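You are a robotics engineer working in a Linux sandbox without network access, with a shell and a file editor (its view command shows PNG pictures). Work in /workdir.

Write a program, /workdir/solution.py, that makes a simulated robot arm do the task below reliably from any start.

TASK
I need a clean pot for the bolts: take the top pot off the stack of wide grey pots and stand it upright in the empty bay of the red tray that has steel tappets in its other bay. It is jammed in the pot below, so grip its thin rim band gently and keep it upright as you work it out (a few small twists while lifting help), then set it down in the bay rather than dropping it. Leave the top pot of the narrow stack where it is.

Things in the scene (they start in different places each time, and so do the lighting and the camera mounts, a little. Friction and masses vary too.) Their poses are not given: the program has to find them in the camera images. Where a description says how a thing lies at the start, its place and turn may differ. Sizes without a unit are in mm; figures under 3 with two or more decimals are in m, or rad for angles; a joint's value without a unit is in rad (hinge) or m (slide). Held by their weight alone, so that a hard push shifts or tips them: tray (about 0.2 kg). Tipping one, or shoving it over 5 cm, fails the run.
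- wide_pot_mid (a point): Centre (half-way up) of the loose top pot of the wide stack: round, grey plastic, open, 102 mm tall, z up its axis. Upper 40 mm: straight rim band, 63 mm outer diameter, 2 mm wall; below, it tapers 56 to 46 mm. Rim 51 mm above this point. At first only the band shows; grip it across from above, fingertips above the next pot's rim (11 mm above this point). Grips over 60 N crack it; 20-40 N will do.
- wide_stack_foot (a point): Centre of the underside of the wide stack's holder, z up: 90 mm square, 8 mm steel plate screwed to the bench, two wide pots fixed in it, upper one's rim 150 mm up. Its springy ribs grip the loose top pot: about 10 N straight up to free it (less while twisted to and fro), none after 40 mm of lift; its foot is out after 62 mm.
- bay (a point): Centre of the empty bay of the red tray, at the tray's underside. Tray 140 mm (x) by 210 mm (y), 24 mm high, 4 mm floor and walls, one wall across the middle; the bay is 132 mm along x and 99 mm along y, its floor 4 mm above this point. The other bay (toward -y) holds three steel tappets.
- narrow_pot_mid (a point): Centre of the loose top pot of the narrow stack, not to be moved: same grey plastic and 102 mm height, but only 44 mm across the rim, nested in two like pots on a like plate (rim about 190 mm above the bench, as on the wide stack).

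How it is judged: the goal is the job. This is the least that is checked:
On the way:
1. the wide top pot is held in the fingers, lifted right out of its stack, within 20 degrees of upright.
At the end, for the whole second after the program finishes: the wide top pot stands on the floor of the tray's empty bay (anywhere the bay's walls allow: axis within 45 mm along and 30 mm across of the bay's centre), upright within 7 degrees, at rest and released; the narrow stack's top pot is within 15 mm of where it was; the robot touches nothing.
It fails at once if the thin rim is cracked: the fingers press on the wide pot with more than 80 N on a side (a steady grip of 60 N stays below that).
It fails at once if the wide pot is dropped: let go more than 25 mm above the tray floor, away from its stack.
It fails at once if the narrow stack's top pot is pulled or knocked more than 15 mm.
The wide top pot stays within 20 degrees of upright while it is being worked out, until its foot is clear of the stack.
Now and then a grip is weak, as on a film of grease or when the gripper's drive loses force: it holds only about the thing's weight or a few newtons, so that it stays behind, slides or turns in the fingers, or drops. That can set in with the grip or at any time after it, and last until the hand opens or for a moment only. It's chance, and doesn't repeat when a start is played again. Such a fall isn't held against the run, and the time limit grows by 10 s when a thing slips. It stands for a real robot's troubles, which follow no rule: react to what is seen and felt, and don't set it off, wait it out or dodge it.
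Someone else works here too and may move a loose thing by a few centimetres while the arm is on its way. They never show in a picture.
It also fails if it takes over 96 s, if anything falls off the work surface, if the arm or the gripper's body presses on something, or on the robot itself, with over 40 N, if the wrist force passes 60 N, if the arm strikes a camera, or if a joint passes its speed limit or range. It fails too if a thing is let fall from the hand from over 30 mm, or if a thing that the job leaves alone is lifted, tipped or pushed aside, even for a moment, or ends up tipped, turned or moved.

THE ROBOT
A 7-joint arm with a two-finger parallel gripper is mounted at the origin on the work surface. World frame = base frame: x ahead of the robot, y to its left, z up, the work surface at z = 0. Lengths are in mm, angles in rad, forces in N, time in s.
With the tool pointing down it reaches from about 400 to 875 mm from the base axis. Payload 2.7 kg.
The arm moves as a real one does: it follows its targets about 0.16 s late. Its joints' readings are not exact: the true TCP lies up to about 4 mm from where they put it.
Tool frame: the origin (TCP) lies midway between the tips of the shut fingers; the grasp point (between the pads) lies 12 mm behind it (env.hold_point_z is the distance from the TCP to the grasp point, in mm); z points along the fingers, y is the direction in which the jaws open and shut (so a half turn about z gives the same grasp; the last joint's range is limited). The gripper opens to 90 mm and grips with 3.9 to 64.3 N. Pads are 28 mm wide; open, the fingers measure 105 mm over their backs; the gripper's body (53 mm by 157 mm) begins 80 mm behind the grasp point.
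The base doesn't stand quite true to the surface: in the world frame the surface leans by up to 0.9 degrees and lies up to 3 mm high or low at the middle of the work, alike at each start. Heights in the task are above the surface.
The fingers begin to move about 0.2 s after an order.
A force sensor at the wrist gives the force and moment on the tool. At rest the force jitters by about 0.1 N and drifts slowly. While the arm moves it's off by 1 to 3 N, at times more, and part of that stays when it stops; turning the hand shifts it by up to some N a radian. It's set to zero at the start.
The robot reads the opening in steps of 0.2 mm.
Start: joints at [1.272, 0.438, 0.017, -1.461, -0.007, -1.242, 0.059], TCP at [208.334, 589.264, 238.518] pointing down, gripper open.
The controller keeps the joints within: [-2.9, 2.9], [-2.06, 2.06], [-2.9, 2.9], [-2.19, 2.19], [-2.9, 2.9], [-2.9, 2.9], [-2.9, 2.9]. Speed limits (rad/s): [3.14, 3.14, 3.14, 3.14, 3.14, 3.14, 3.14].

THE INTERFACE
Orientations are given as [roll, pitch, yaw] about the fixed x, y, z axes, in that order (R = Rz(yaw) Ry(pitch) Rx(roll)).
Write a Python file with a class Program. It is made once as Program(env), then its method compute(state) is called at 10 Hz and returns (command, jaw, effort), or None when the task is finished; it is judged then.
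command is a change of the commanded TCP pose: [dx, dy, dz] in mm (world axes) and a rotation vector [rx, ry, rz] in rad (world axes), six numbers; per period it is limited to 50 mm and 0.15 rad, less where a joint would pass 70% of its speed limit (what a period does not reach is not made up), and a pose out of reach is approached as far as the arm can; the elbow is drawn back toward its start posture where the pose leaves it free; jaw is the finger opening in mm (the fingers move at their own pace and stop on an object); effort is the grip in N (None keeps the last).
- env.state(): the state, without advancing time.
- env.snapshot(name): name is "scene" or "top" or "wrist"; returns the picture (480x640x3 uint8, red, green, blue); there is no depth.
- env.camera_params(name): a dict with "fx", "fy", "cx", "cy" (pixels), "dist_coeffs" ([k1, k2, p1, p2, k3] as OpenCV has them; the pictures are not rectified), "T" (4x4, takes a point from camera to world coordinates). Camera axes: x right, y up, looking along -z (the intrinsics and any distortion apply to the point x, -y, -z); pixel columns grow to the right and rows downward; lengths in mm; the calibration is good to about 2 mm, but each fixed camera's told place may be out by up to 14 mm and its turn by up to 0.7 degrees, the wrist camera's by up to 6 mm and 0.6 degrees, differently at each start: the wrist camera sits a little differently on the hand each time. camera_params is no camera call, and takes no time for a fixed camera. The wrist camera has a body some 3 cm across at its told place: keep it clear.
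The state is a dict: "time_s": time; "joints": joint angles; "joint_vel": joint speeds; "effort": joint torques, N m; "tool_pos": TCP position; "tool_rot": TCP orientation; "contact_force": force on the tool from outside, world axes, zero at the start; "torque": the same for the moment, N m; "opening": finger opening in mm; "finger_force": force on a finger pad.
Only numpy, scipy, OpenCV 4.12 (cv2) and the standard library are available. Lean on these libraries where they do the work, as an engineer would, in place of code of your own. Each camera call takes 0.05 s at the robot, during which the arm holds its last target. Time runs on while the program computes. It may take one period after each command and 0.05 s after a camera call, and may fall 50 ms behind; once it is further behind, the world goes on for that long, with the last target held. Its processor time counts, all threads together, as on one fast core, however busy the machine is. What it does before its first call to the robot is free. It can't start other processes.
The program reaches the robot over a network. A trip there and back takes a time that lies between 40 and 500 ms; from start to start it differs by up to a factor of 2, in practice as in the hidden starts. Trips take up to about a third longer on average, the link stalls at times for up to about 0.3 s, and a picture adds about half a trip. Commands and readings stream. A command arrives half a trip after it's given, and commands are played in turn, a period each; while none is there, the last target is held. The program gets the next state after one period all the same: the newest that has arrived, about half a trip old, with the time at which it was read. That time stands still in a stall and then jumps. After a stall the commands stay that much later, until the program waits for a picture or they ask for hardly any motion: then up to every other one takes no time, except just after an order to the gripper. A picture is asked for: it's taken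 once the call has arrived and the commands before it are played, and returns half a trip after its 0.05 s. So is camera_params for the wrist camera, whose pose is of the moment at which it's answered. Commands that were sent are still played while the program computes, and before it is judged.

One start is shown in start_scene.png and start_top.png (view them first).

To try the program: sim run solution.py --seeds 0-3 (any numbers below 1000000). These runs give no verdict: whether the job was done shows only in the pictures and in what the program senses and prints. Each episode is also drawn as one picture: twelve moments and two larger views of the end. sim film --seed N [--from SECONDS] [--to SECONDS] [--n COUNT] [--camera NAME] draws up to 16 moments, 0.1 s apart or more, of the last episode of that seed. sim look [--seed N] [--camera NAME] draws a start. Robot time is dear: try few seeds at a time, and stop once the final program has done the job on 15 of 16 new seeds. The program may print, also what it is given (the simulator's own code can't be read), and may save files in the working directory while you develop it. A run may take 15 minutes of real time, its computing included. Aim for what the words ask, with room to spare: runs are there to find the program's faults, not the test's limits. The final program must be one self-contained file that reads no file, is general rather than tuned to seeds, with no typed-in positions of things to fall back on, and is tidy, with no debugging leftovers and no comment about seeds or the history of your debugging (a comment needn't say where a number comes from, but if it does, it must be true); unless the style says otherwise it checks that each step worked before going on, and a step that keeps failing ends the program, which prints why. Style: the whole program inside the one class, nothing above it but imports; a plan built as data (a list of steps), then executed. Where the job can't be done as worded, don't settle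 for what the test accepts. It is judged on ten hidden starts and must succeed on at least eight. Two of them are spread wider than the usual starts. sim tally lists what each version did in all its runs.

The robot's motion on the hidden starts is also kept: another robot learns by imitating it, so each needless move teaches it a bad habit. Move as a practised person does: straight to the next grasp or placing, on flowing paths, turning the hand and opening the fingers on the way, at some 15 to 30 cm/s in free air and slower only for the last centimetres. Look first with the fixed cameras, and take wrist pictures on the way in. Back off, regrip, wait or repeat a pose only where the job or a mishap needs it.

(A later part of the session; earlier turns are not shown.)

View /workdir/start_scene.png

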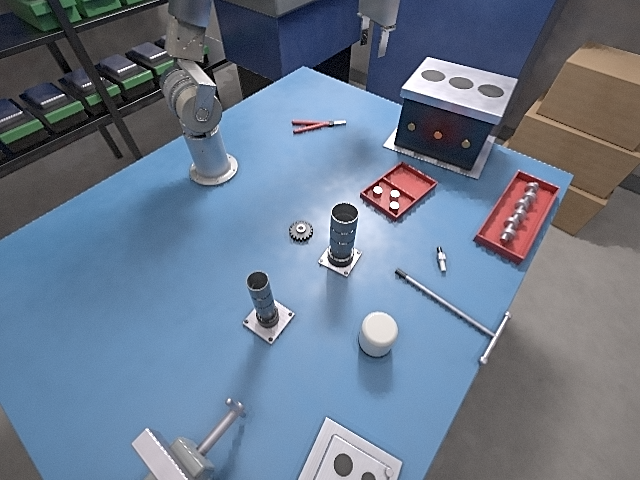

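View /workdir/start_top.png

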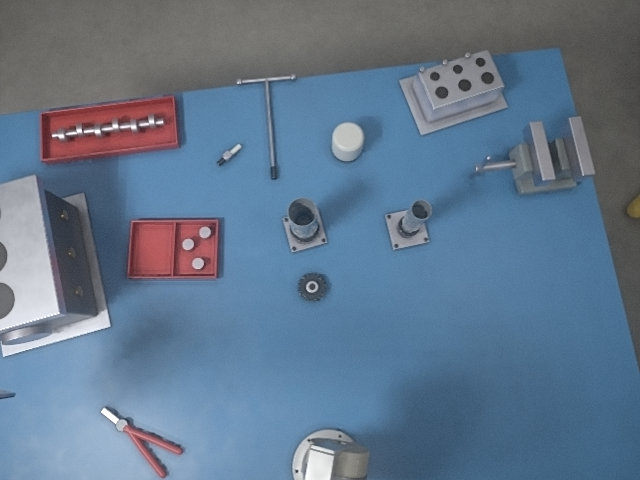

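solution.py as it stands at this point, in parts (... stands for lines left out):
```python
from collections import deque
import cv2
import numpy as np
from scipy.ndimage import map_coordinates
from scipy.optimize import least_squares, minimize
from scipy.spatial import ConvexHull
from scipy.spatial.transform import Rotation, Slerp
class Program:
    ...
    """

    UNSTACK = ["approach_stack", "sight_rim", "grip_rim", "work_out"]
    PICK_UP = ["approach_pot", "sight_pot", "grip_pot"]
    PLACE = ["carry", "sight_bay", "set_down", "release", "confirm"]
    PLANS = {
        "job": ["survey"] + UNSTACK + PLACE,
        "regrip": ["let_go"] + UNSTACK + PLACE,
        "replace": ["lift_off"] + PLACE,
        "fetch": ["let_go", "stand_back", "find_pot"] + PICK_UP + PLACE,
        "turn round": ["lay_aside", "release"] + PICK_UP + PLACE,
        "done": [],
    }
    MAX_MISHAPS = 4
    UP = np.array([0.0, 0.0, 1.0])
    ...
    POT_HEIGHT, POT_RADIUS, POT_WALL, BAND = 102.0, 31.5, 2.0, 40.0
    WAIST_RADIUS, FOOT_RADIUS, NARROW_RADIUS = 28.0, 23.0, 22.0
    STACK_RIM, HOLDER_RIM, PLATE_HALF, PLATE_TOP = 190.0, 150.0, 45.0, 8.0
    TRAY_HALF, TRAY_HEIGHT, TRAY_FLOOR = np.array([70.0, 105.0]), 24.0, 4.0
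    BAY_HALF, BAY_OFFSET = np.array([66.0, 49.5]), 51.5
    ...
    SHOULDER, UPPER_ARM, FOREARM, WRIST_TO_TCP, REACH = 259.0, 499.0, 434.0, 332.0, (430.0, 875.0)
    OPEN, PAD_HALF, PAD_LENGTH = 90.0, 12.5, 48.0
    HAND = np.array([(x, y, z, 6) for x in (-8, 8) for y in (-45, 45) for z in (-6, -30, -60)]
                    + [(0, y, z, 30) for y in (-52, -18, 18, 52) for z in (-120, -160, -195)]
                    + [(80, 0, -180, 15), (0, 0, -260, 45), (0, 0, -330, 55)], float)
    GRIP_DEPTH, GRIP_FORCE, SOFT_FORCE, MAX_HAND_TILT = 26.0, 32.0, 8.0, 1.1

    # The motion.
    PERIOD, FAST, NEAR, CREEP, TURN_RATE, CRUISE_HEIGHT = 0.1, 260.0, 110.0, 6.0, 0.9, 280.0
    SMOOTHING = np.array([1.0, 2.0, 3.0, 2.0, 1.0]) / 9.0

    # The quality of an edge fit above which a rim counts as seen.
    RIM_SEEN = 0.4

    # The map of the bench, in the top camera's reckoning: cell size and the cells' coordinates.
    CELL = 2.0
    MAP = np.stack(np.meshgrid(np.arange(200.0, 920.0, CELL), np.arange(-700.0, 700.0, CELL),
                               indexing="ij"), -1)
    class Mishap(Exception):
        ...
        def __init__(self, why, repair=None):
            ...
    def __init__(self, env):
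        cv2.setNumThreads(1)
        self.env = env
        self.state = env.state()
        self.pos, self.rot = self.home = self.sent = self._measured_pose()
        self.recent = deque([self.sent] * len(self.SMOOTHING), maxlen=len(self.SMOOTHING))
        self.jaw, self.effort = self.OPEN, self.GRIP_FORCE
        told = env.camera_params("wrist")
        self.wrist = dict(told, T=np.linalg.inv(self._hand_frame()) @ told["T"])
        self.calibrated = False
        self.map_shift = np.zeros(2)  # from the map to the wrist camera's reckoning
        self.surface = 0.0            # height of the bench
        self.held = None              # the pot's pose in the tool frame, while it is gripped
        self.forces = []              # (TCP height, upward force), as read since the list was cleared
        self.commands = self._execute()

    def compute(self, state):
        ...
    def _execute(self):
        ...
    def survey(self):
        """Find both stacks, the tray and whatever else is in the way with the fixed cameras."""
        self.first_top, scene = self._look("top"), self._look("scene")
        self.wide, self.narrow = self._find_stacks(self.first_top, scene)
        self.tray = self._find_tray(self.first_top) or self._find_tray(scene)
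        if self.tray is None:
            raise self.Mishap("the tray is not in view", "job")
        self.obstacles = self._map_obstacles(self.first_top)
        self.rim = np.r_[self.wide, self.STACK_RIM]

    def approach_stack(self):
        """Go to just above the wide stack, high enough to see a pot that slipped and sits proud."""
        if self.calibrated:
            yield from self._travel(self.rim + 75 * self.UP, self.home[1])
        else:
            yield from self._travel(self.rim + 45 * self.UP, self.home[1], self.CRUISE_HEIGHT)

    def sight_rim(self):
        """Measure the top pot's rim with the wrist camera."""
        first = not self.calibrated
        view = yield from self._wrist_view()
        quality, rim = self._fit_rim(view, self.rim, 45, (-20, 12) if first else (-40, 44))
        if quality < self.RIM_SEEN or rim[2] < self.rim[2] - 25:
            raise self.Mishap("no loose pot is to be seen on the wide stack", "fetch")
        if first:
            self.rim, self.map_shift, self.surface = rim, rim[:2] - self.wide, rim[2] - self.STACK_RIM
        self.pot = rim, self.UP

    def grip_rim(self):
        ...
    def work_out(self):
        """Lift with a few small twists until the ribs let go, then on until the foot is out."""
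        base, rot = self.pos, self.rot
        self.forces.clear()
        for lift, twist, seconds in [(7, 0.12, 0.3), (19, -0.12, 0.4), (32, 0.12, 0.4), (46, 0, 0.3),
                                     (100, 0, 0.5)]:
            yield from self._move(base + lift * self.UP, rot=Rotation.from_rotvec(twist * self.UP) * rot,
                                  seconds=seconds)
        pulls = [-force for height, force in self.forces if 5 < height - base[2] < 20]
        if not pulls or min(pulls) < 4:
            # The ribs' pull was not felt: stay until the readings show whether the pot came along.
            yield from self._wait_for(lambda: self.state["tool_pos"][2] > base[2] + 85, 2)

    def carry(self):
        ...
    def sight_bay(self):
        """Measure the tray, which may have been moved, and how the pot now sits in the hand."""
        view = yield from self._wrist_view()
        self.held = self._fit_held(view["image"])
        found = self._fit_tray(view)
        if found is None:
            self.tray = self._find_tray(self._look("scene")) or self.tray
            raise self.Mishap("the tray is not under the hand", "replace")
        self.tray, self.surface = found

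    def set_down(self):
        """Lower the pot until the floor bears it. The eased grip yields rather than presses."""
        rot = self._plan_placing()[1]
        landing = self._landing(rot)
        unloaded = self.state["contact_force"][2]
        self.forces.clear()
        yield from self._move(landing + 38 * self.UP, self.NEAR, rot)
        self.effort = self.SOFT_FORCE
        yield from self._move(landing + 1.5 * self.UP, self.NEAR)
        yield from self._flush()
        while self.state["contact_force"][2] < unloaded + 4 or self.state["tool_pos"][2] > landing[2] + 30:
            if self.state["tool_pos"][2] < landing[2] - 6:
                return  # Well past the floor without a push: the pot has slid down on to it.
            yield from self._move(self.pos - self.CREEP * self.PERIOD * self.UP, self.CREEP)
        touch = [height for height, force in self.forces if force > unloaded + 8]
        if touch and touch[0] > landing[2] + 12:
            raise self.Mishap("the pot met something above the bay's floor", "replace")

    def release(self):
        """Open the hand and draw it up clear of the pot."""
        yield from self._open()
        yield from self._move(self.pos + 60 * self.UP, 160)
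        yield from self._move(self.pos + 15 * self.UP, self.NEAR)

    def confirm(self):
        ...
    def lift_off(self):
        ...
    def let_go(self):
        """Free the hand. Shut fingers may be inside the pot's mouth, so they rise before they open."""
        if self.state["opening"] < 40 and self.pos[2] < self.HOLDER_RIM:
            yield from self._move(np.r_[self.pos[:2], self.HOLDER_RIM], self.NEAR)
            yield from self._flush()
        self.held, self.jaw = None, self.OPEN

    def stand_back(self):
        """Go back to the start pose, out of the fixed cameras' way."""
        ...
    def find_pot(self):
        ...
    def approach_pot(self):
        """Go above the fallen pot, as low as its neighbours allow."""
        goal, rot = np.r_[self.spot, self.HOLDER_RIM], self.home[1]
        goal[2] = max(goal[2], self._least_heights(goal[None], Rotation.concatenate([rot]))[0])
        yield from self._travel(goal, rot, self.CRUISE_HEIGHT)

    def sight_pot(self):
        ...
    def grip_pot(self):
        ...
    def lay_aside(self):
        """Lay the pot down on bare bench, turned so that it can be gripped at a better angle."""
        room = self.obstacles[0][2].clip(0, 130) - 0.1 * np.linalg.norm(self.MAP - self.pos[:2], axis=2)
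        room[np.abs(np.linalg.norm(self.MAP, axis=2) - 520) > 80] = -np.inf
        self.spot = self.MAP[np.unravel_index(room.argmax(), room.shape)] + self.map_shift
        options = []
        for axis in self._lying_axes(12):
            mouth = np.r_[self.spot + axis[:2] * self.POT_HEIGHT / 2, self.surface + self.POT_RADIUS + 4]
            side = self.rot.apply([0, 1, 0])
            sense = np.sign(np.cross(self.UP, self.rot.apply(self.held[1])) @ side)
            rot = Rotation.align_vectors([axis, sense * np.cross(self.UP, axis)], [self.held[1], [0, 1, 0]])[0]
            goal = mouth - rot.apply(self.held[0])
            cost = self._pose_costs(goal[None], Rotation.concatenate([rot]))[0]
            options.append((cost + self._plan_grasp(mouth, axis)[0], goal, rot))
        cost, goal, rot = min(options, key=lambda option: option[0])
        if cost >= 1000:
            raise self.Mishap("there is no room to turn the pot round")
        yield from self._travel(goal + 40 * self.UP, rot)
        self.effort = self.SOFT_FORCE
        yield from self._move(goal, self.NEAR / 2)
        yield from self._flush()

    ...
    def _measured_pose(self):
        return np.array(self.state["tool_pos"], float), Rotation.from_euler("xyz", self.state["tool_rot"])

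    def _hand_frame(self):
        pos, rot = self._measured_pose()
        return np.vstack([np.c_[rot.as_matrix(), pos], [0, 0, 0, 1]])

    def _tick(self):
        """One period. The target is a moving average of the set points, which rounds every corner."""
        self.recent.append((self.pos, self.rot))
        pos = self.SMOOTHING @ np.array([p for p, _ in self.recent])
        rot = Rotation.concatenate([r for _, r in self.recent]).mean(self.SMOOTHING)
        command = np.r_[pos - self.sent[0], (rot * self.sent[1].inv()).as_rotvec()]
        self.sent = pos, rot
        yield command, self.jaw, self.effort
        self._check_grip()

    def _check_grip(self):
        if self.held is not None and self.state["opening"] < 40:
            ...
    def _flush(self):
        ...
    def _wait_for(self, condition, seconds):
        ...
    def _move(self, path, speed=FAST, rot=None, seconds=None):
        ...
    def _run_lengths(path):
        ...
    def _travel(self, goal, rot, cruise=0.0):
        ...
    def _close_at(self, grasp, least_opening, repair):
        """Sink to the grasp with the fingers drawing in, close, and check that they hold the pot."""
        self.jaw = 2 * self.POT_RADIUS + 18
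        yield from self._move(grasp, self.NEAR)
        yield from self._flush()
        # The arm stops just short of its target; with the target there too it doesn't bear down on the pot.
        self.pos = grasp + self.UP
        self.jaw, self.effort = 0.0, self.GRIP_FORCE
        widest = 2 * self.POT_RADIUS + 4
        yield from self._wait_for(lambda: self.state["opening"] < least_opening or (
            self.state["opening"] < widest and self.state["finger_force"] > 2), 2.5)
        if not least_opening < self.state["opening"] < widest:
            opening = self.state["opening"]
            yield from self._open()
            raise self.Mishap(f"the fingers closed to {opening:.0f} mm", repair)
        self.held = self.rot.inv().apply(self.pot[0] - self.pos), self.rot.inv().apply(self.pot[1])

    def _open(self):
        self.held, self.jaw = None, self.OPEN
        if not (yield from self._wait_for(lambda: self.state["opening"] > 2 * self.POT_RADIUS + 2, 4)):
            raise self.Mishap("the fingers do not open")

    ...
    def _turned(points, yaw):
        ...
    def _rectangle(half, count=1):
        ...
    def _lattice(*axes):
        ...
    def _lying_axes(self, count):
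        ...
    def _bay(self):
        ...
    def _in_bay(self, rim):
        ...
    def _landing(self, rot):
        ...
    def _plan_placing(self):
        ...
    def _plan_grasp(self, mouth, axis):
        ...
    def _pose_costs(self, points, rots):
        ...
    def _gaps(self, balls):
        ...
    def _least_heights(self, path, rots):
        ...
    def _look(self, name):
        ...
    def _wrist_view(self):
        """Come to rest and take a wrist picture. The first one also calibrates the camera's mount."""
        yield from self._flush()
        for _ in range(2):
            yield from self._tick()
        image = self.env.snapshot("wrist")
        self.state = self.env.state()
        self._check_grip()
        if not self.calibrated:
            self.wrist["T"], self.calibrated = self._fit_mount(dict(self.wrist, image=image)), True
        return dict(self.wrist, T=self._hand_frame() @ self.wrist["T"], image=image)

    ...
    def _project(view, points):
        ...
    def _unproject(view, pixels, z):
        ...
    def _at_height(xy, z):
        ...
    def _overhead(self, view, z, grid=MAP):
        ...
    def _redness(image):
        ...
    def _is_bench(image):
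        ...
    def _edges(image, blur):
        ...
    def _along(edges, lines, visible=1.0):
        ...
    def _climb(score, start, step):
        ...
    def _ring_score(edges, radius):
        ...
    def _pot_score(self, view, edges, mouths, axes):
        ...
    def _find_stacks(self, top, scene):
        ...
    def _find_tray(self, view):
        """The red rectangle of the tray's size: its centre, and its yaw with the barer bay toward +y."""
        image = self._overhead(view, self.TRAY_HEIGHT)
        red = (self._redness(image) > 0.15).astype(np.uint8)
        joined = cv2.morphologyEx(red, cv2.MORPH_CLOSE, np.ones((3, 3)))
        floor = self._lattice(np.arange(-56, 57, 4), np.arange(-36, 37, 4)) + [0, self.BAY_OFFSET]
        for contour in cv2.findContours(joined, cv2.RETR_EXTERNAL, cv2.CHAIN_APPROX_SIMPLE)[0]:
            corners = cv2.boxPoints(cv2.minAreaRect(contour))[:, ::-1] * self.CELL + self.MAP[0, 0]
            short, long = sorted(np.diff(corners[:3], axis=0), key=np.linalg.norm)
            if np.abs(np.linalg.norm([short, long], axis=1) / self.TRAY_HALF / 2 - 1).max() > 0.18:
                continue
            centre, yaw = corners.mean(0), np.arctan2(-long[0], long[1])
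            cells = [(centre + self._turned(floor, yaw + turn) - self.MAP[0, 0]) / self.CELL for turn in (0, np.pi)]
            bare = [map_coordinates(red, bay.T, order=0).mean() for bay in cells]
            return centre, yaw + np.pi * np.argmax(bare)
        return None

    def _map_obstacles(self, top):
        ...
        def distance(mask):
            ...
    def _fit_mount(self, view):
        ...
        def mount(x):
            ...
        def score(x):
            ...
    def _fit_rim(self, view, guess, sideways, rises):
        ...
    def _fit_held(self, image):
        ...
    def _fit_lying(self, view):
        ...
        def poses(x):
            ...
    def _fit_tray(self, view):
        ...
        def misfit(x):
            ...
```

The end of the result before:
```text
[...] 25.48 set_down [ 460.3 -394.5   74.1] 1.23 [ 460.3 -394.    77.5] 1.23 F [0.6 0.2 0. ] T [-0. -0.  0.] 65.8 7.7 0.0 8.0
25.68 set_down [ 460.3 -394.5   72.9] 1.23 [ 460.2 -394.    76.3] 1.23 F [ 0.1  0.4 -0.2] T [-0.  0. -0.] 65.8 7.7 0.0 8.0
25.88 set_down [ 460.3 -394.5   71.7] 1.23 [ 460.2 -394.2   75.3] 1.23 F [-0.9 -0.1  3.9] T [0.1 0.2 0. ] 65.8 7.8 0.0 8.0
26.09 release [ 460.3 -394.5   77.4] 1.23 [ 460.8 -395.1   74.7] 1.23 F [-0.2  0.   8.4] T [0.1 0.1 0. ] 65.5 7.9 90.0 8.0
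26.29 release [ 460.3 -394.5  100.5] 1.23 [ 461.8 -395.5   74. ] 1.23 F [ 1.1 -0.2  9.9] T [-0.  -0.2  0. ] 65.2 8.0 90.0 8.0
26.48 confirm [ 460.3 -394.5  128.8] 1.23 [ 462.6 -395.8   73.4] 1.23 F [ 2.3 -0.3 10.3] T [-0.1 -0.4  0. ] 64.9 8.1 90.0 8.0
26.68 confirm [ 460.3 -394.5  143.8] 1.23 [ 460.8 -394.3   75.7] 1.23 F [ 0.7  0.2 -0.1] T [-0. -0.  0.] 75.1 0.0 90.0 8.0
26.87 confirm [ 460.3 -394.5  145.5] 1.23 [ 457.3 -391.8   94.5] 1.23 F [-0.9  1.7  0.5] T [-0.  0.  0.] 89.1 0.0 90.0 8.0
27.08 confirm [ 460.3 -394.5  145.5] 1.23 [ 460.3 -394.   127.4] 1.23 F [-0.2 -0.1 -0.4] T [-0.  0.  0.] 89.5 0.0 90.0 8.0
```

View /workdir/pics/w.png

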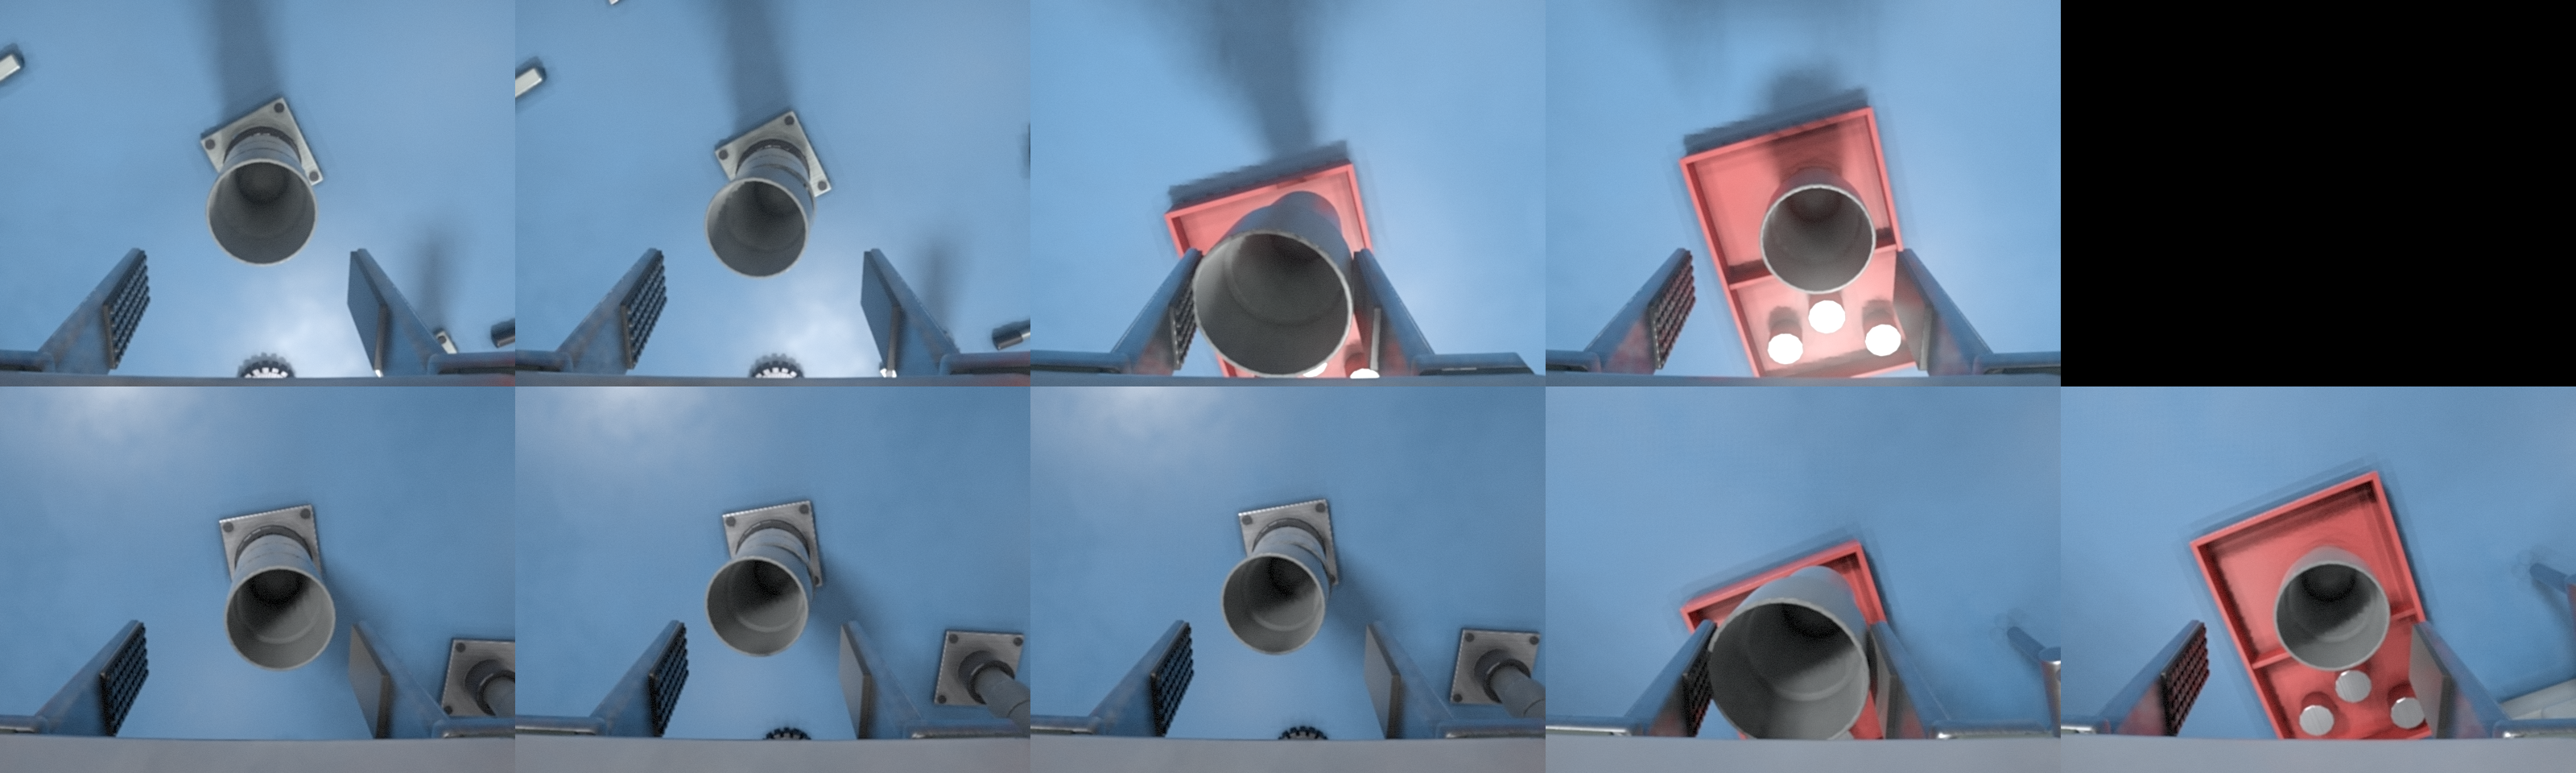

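```bash
cd /workdir; python3 - <<'E'
s=open('solution.py').read()
def rep(a,b,n=1):
    global s
    assert s.count(a)>=1,a
    s=s.replace(a,b)
rep('''        "regrip": ["let_go"]''','''        "start over": ["stand_back", "survey"] + UNSTACK + PLACE,
        "regrip": ["let_go"]''')
rep('''        self.held = None              # the pot's''','''        self.tray = None              # the tray's centre and yaw on the map
        self.pot = None               # the pot's pose, as last sighted
        self.held = None              # the pot's''')
rep('''        self.tray = self._find_tray(self.first_top) or self._find_tray(scene)
''','''        self.tray = self._find_tray(self.first_top) or self._find_tray(scene)
''')
rep('''        """Go to just above the wide stack, high enough to see a pot that slipped and sits proud."""
        if self.calibrated:
            yield from self._travel(self.rim + 75 * self.UP, self.home[1])
        else:
            yield from self._travel(self.rim + 45 * self.UP, self.home[1], self.CRUISE_HEIGHT)
''','''        """Go to just above the wide stack; higher after a slip, which may leave the pot sitting proud."""
        height = 45 if self.pot is None else 75
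        yield from self._travel(self.rim + height * self.UP, self.home[1], self.CRUISE_HEIGHT)
''')
rep("first = not self.calibrated","first = self.pot is None")
rep('''on the wide stack", "fetch")''','''on the wide stack", "start over" if first else "fetch")''')
rep('''        if not pulls or min(pulls) < 4:
            # The ribs' pull was not felt: stay until the readings show whether the pot came along.
''','''        if not pulls or np.mean(pulls) < 9 or self.state["finger_force"] < self.GRIP_FORCE / 2:
            # The pull or the grip felt weak: stay until the readings show whether the pot came along.
''')
a=s.index('        self.effort = self.SOFT_FORCE\n        yield from self._move(landing + 1.5');b=s.index('    def release(')
s=s[:a]+'''        yield from self._move(landing + 1.5 * self.UP, self.NEAR)
        self.effort = self.SOFT_FORCE
        yield from self._flush()
        while True:
            touches = [height for height, force in self.forces if force > unloaded + 4.5 and height < landing[2] + 30]
            # Well past the floor without a push, the pot has slid down on to it in a weak grip.
            if len(touches) >= 2 or self.state["tool_pos"][2] < landing[2] - 6:
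                break
            if self.pos[2] < landing[2] - 20:
                raise self.Mishap("the arm does not get down to the bay's floor", "replace")
            yield from self._move(self.pos - self.CREEP * self.PERIOD * self.UP, self.CREEP)
        if len(touches) >= 2 and touches[1] > landing[2] + 11:
            raise self.Mishap("the pot met something above the bay's floor", "replace")

'''+s[b:]
rep('''        view = yield from self._wrist_view()
        quality, rim = self._fit_rim(view, self._bay()''','''        view = yield from self._wrist_view()
        self.tray, self.surface = self._fit_tray(view) or (self.tray, self.surface)
        quality, rim = self._fit_rim(view, self._bay()''')
rep('''self.pos[2] < self.HOLDER_RIM:
            yield from self._move(np.r_[self.pos[:2], self.HOLDER_RIM]''','''self.pos[2] < self.HOVER_HEIGHT:
            yield from self._move(np.r_[self.pos[:2], self.HOVER_HEIGHT]''')
rep("np.r_[self.spot, self.HOLDER_RIM]","np.r_[self.spot, self.HOVER_HEIGHT]")
rep('''    PERIOD, FAST, NEAR, CREEP, TURN_RATE, CRUISE_HEIGHT = 0.1, 260.0, 110.0, 6.0, 0.9, 280.0
''','''    PERIOD, FAST, NEAR, CREEP, TURN_RATE = 0.1, 260.0, 110.0, 6.0, 0.9
    CRUISE_HEIGHT, HOVER_HEIGHT = 280.0, 150.0
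''')
rep("widest = 2 * self.POT_RADIUS + 4","widest = 2 * self.POT_RADIUS + 10")
rep('''        self.held, self.jaw = None, self.OPEN
        if not (yield from self._wait_for(lambda: self.state["opening"] > 2 * self.POT_RADIUS + 2, 4)):
''','''        self.held, self.jaw = None, self.OPEN
        free = np.clip(self.state["opening"] + 3, 2 * self.POT_RADIUS, self.OPEN - 5)
        if not (yield from self._wait_for(lambda: self.state["opening"] > free, 4)):
''')
rep('''        self.pos, self.rot = self.home = self.sent = self._measured_pose()
        self.recent = deque([self.sent] * len(self.SMOOTHING), maxlen=len(self.SMOOTHING))
''','''        self.home = self._measured_pose()
        self._reckon_from(self.home)
''')
rep('''    def _tick(self):''','''    def _reckon_from(self, pose):
        """Take a pose at rest as both the set point and the target last sent."""
        self.pos, self.rot = self.sent = pose
        self.recent = deque([pose] * len(self.SMOOTHING), maxlen=len(self.SMOOTHING))

    def _tick(self):''')
rep('''        self._check_grip()
        if not self.calibrated:''','''        self._check_grip()
        if not (yield from self._wait_for(lambda: np.linalg.norm(self.state["tool_pos"] - self.pos) < 4, 0.8)):
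            self._reckon_from(self._measured_pose())  # The arm's limits have cut a move short.
        if not self.calibrated:''')
rep('''        """The red rectangle of the tray's size: its centre, and its yaw with the barer bay toward +y."""''',
'''        """The red rectangle of the tray's size: its centre and its yaw, with the empty bay toward +y.

        At first sight the empty bay is the barer one. Later the pot may lie in it, so it keeps its side.
        """''')
rep('''            cells = [(centre + self._turned(floor''','''            if self.tray is not None:
                return centre, yaw + np.pi * (np.cos(yaw - self.tray[1]) < 0)
            cells = [(centre + self._turned(floor''')
open('solution.py','w').write(s)
E
cat > drop.py <<'E'

_Q=Program
class Program(_Q):
    nd=0
    def compute(s,st):
        r=super().compute(st)
        if s.nd or (s.stepname in('carry','sight_bay') and np.linalg.norm(s.sent[0][:2]-s._bay()[:2])<DROP): s.nd+=1
        if r is not None and 1<=s.nd<6: r=(r[0],70.,r[2])
        return r
E
rm -f data/run_*; (cat solution.py tail.py drop.py; echo DROP=5) > dev.py; sim run dev.py --seeds 18-19 | grep -v placing;  (cat solution.py tail.py drop.py; echo DROP=130) > dev.py; sim run dev.py --seeds 20-22 | grep -v placing
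```

```text
seed 18: ran (52.18 s, 2.27 s of it while the program computed)
  peaks (forces smoothed over 0.04 s; joint_speed as a share of its limit): {'wrist_N': 17.34, 'joint_speed': 0.45}
  printed:
    mount [3.14 0.79 5.84] [ 0.2  -0.03 -0.13]
    6.7 sight_rim rim q 0.69 [ 425.56 -223.5   183.03] guess [ 428. -210.  190.]
    14.1 held (array([ -0.04,  -0.  , -25.  ]), array([-0., -0., -1.])) -> (array([ -3.8 ,  11.25, -21.57]), array([-0., -0., -1.])) q 0.45
    tray (array([678.98,  75.51]), np.float64(-0.21018278624891137)) -> ((array([682.4 ,  80.91]), np.float64(-0.21091068504594038)), np.float64(-6.77828235187874))
    At set_down: the pot slipped out of the fingers; next plan: fetch.
    25.3 sight_pot rim q 0.19 [829.42  94.37  93.35] guess [815.56  70.5   95.22]
    25.3 lying (array([852.53,  67.05,  25.96]), array([ 0.96, -0.24, -0.15])) spot [815.56  70.5 ]
    grasp 54 [831.88  72.14  19.13] [ 3.14  0.15 -0.24]
    37.2 sight_pot rim q 0.19 [513.16 157.8   95.68] guess [495.56 144.5   95.22]
    37.2 lying (array([544.34, 142.7 ,  30.89]), array([ 0.99, -0.  ,  0.14])) spot [495.56 144.5 ]
    grasp 10 [517.71 142.75  20.82] [ 3.14  0.75 -0.  ]
    45.3 held (array([ 13.3 ,   0.  , -24.78]), array([ 0.63, -0.  , -0.78])) -> (array([ 10.36,   0.49, -22.07]), array([ 0.63, -0.  , -0.78])) q 0.61
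    tray (array([679.31,  75.43]), np.float64(-0.2110934357683751)) -> ((array([684.84,  79.98]), np.float64(-0.2077831077893751)), np.float64(-3.1310149332685757))
    tray (array([684.84,  79.98]), np.float64(-0.2077831077893751)) -> ((array([684.29,  82.32]), np.float64(-0.2015040751473992)), np.float64(-1.8163475197890355))
    50.5 confirm rim q 0.78 [691.63 117.18 103.21] guess [692.16 119.28 104.18]
    Done after 50.5 s: the pot stands in the bay.
    /workdir/data/run_18814865.pkl
seed 19: stopped at 27.23 s: the force at the wrist passed 60 N (27.23 s, 1.28 s of it while the program computed)
  peaks (forces smoothed over 0.04 s; joint_speed as a share of its limit): {'wrist_N': 60.64, 'joint_speed': 0.21}
  printed:
    mount [0.74 4.47 2.09] [ 0.18 -0.01 -0.25]
    6.7 sight_rim rim q 0.80 [ 382.51 -340.08  179.88] guess [ 396. -318.  190.]
    14.4 held (array([ -0.04,  -0.  , -25.  ]), array([-0., -0., -1.])) -> (array([ -3.4 ,   8.79, -32.26]), array([-0.25, -0.  , -0.97])) q 0.44
    tray (array([376.09, 213.93]), np.float64(-0.21293832249736996)) -> ((array([382.7 , 220.98]), np.float64(-0.22950879974688373)), np.float64(-9.46138917766972))
    At set_down: the pot slipped out of the fingers; next plan: fetch.
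    23.0 sight_pot rim q 0.32 [375.62 203.39 101.11] guess [422.51 227.92  92.54]
    23.0 lying (array([463.69, 212.74,  23.29]), array([ 0.94, -0.31,  0.17])) spot [422.51 227.92]
    grasp 37 [439.62 220.75  11.72] [ 3.14  0.6  -0.32]
seed 18 drawn, picture: /workdir/pics/film_38_18.png
seed 19 drawn, picture: /workdir/pics/film_38_19.png
2 run
seed 20: ran (38.76 s, 1.31 s of it while the program computed)
  peaks (forces smoothed over 0.04 s; joint_speed as a share of its limit): {'wrist_N': 45.13, 'joint_speed': 0.56}
  printed:
    mount [-0.18  1.04  4.46] [ 0.04 -0.07 -0.02]
    7.8 sight_rim rim q 0.69 [ 534.21 -393.93  180.21] guess [ 538. -402.  190.]
    At sight_bay: the pot slipped out of the fingers; next plan: fetch.
    24.6 sight_pot rim q 0.31 [395.92 -29.09  82.4 ] guess [392.21 -53.93  92.21]
    24.6 lying (array([ 386.78, -106.25,   29.44]), array([-0.19, -0.98,  0.09])) spot [392.21 -53.93]
    grasp 25 [391.46 -82.43  18.64] [ 3.14 -0.45  1.38]
    32.1 held (array([-17.59,   0.  , -19.37]), array([-0.86,  0.  , -0.51])) -> (array([-17.59,   0.  , -19.37]), array([-0.86,  0.  , -0.51])) q 0.31
    tray (array([490.76,  -5.46]), np.float64(0.016391974308005267)) -> ((array([520.46, -32.51]), np.float64(-0.30367943607543885)), np.float64(-5.887379126195782))
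    tray (array([520.46, -32.51]), np.float64(-0.30367943607543885)) -> ((array([521.37, -29.93]), np.float64(-0.30293073769080403)), np.float64(-3.647597954525689))
    37.0 confirm rim q 0.83 [540.54  32.57 100.81] guess [532.94  27.3  102.35]
    Done after 37.0 s: the pot stands in the bay.
    /workdir/data/run_18862105.pkl
seed 21: ran (38.45 s, 1.34 s of it while the program computed)
  peaks (forces smoothed over 0.04 s; joint_speed as a share of its limit): {'wrist_N': 26.89, 'joint_speed': 0.39}
  printed:
    mount [-2.53  0.82  3.04] [ 0.16  0.09 -0.21]
    5.7 sight_rim rim q 0.75 [568.71 107.12 183.41] guess [580. 122. 190.]
    At sight_bay: the pot slipped out of the fingers; next plan: fetch.
    24.4 sight_pot rim q 0.30 [ 463.34 -291.44  111.81] guess [ 412.71 -310.88   95.41]
    24.4 lying (array([ 400.86, -347.28,   29.17]), array([-0.28, -0.95, -0.11])) spot [ 412.71 -310.88]
    grasp 28 [ 418.98 -286.63   27.3 ] [ 3.14 -0.6   1.28]
    32.2 held (array([-51.75,  -0.  , -36.46]), array([-0.88, -0.  , -0.47])) -> (array([-51.75,  -0.  , -36.46]), array([-0.88, -0.  , -0.47])) q 0.30
    tray (array([ 447.11, -346.35]), np.float64(-0.21293839340458784)) -> ((array([ 448.52, -346.75]), np.float64(-0.19886667075689768)), np.float64(-0.13524646832733478))
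    tray (array([ 448.52, -346.75]), np.float64(-0.19886667075689768)) -> ((array([ 449.47, -344.99]), np.float64(-0.1972169223494824)), np.float64(0.20901613608982358))
    36.8 confirm rim q 0.66 [ 442.87 -317.5   105.65] guess [ 448.27 -309.37  106.21]
    Done after 36.8 s: the pot stands in the bay.
    /workdir/data/run_18865189.pkl
seed 22: ran (53.06 s, 2.02 s of it while the program computed)
  peaks (forces smoothed over 0.04 s; joint_speed as a share of its limit): {'wrist_N': 23.17, 'joint_speed': 0.43}
  printed:
    mount [1.59 0.18 0.23] [ 0.05  0.02 -0.12]
    6.5 sight_rim rim q 0.69 [683.51 -47.82 179.54] guess [680. -50. 190.]
    At sight_bay: the pot slipped out of the fingers; next plan: fetch.
    23.9 sight_pot rim q 0.22 [ 652.88 -149.03   83.02] guess [ 641.51 -157.82   91.54]
    23.9 lying (array([ 681.9 , -160.64,   26.93]), array([ 1.  , -0.08,  0.03])) spot [ 641.51 -157.82]
    grasp 18 [ 656.35 -158.53   18.13] [ 3.14  0.6  -0.08]
    36.8 sight_pot rim q 0.28 [500.1  -18.66  64.37] guess [511.51 -41.82  91.54]
    36.8 lying (array([535.86, -83.46,  30.44]), array([ 0.5 , -0.86,  0.11])) spot [511.51 -41.82]
    grasp 16 [522.51 -60.33  20.98] [ 3.14  0.75 -1.05]
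    46.2 held (array([ 13.77,   0.  , -24.39]), array([ 0.65,  0.  , -0.76])) -> (array([ 11.58,   0.33, -24.43]), array([ 0.65,  0.  , -0.76])) q 0.60
    tray (array([ 443.47, -283.49]), np.float64(0.07448875822480114)) -> ((array([ 446.8 , -283.29]), np.float64(0.08674821774987138)), np.float64(-0.49690477103201713))
    tray (array([ 446.8 , -283.29]), np.float64(0.08674821774987138)) -> ((array([ 447.16, -283.33]), np.float64(0.08668424387620195)), np.float64(-0.024528493072522903))
    51.4 confirm rim q 0.69 [ 445.6  -233.    104.67] guess [ 446.21 -229.85  105.98]
    Done after 51.4 s: the pot stands in the bay.
    /workdir/data/run_18874943.pkl
seed 20 drawn, picture: /workdir/pics/film_41_20.png
seed 21 drawn, picture: /workdir/pics/film_41_21.png
seed 22 drawn, picture: /workdir/pics/film_41_22.png
3 run
```

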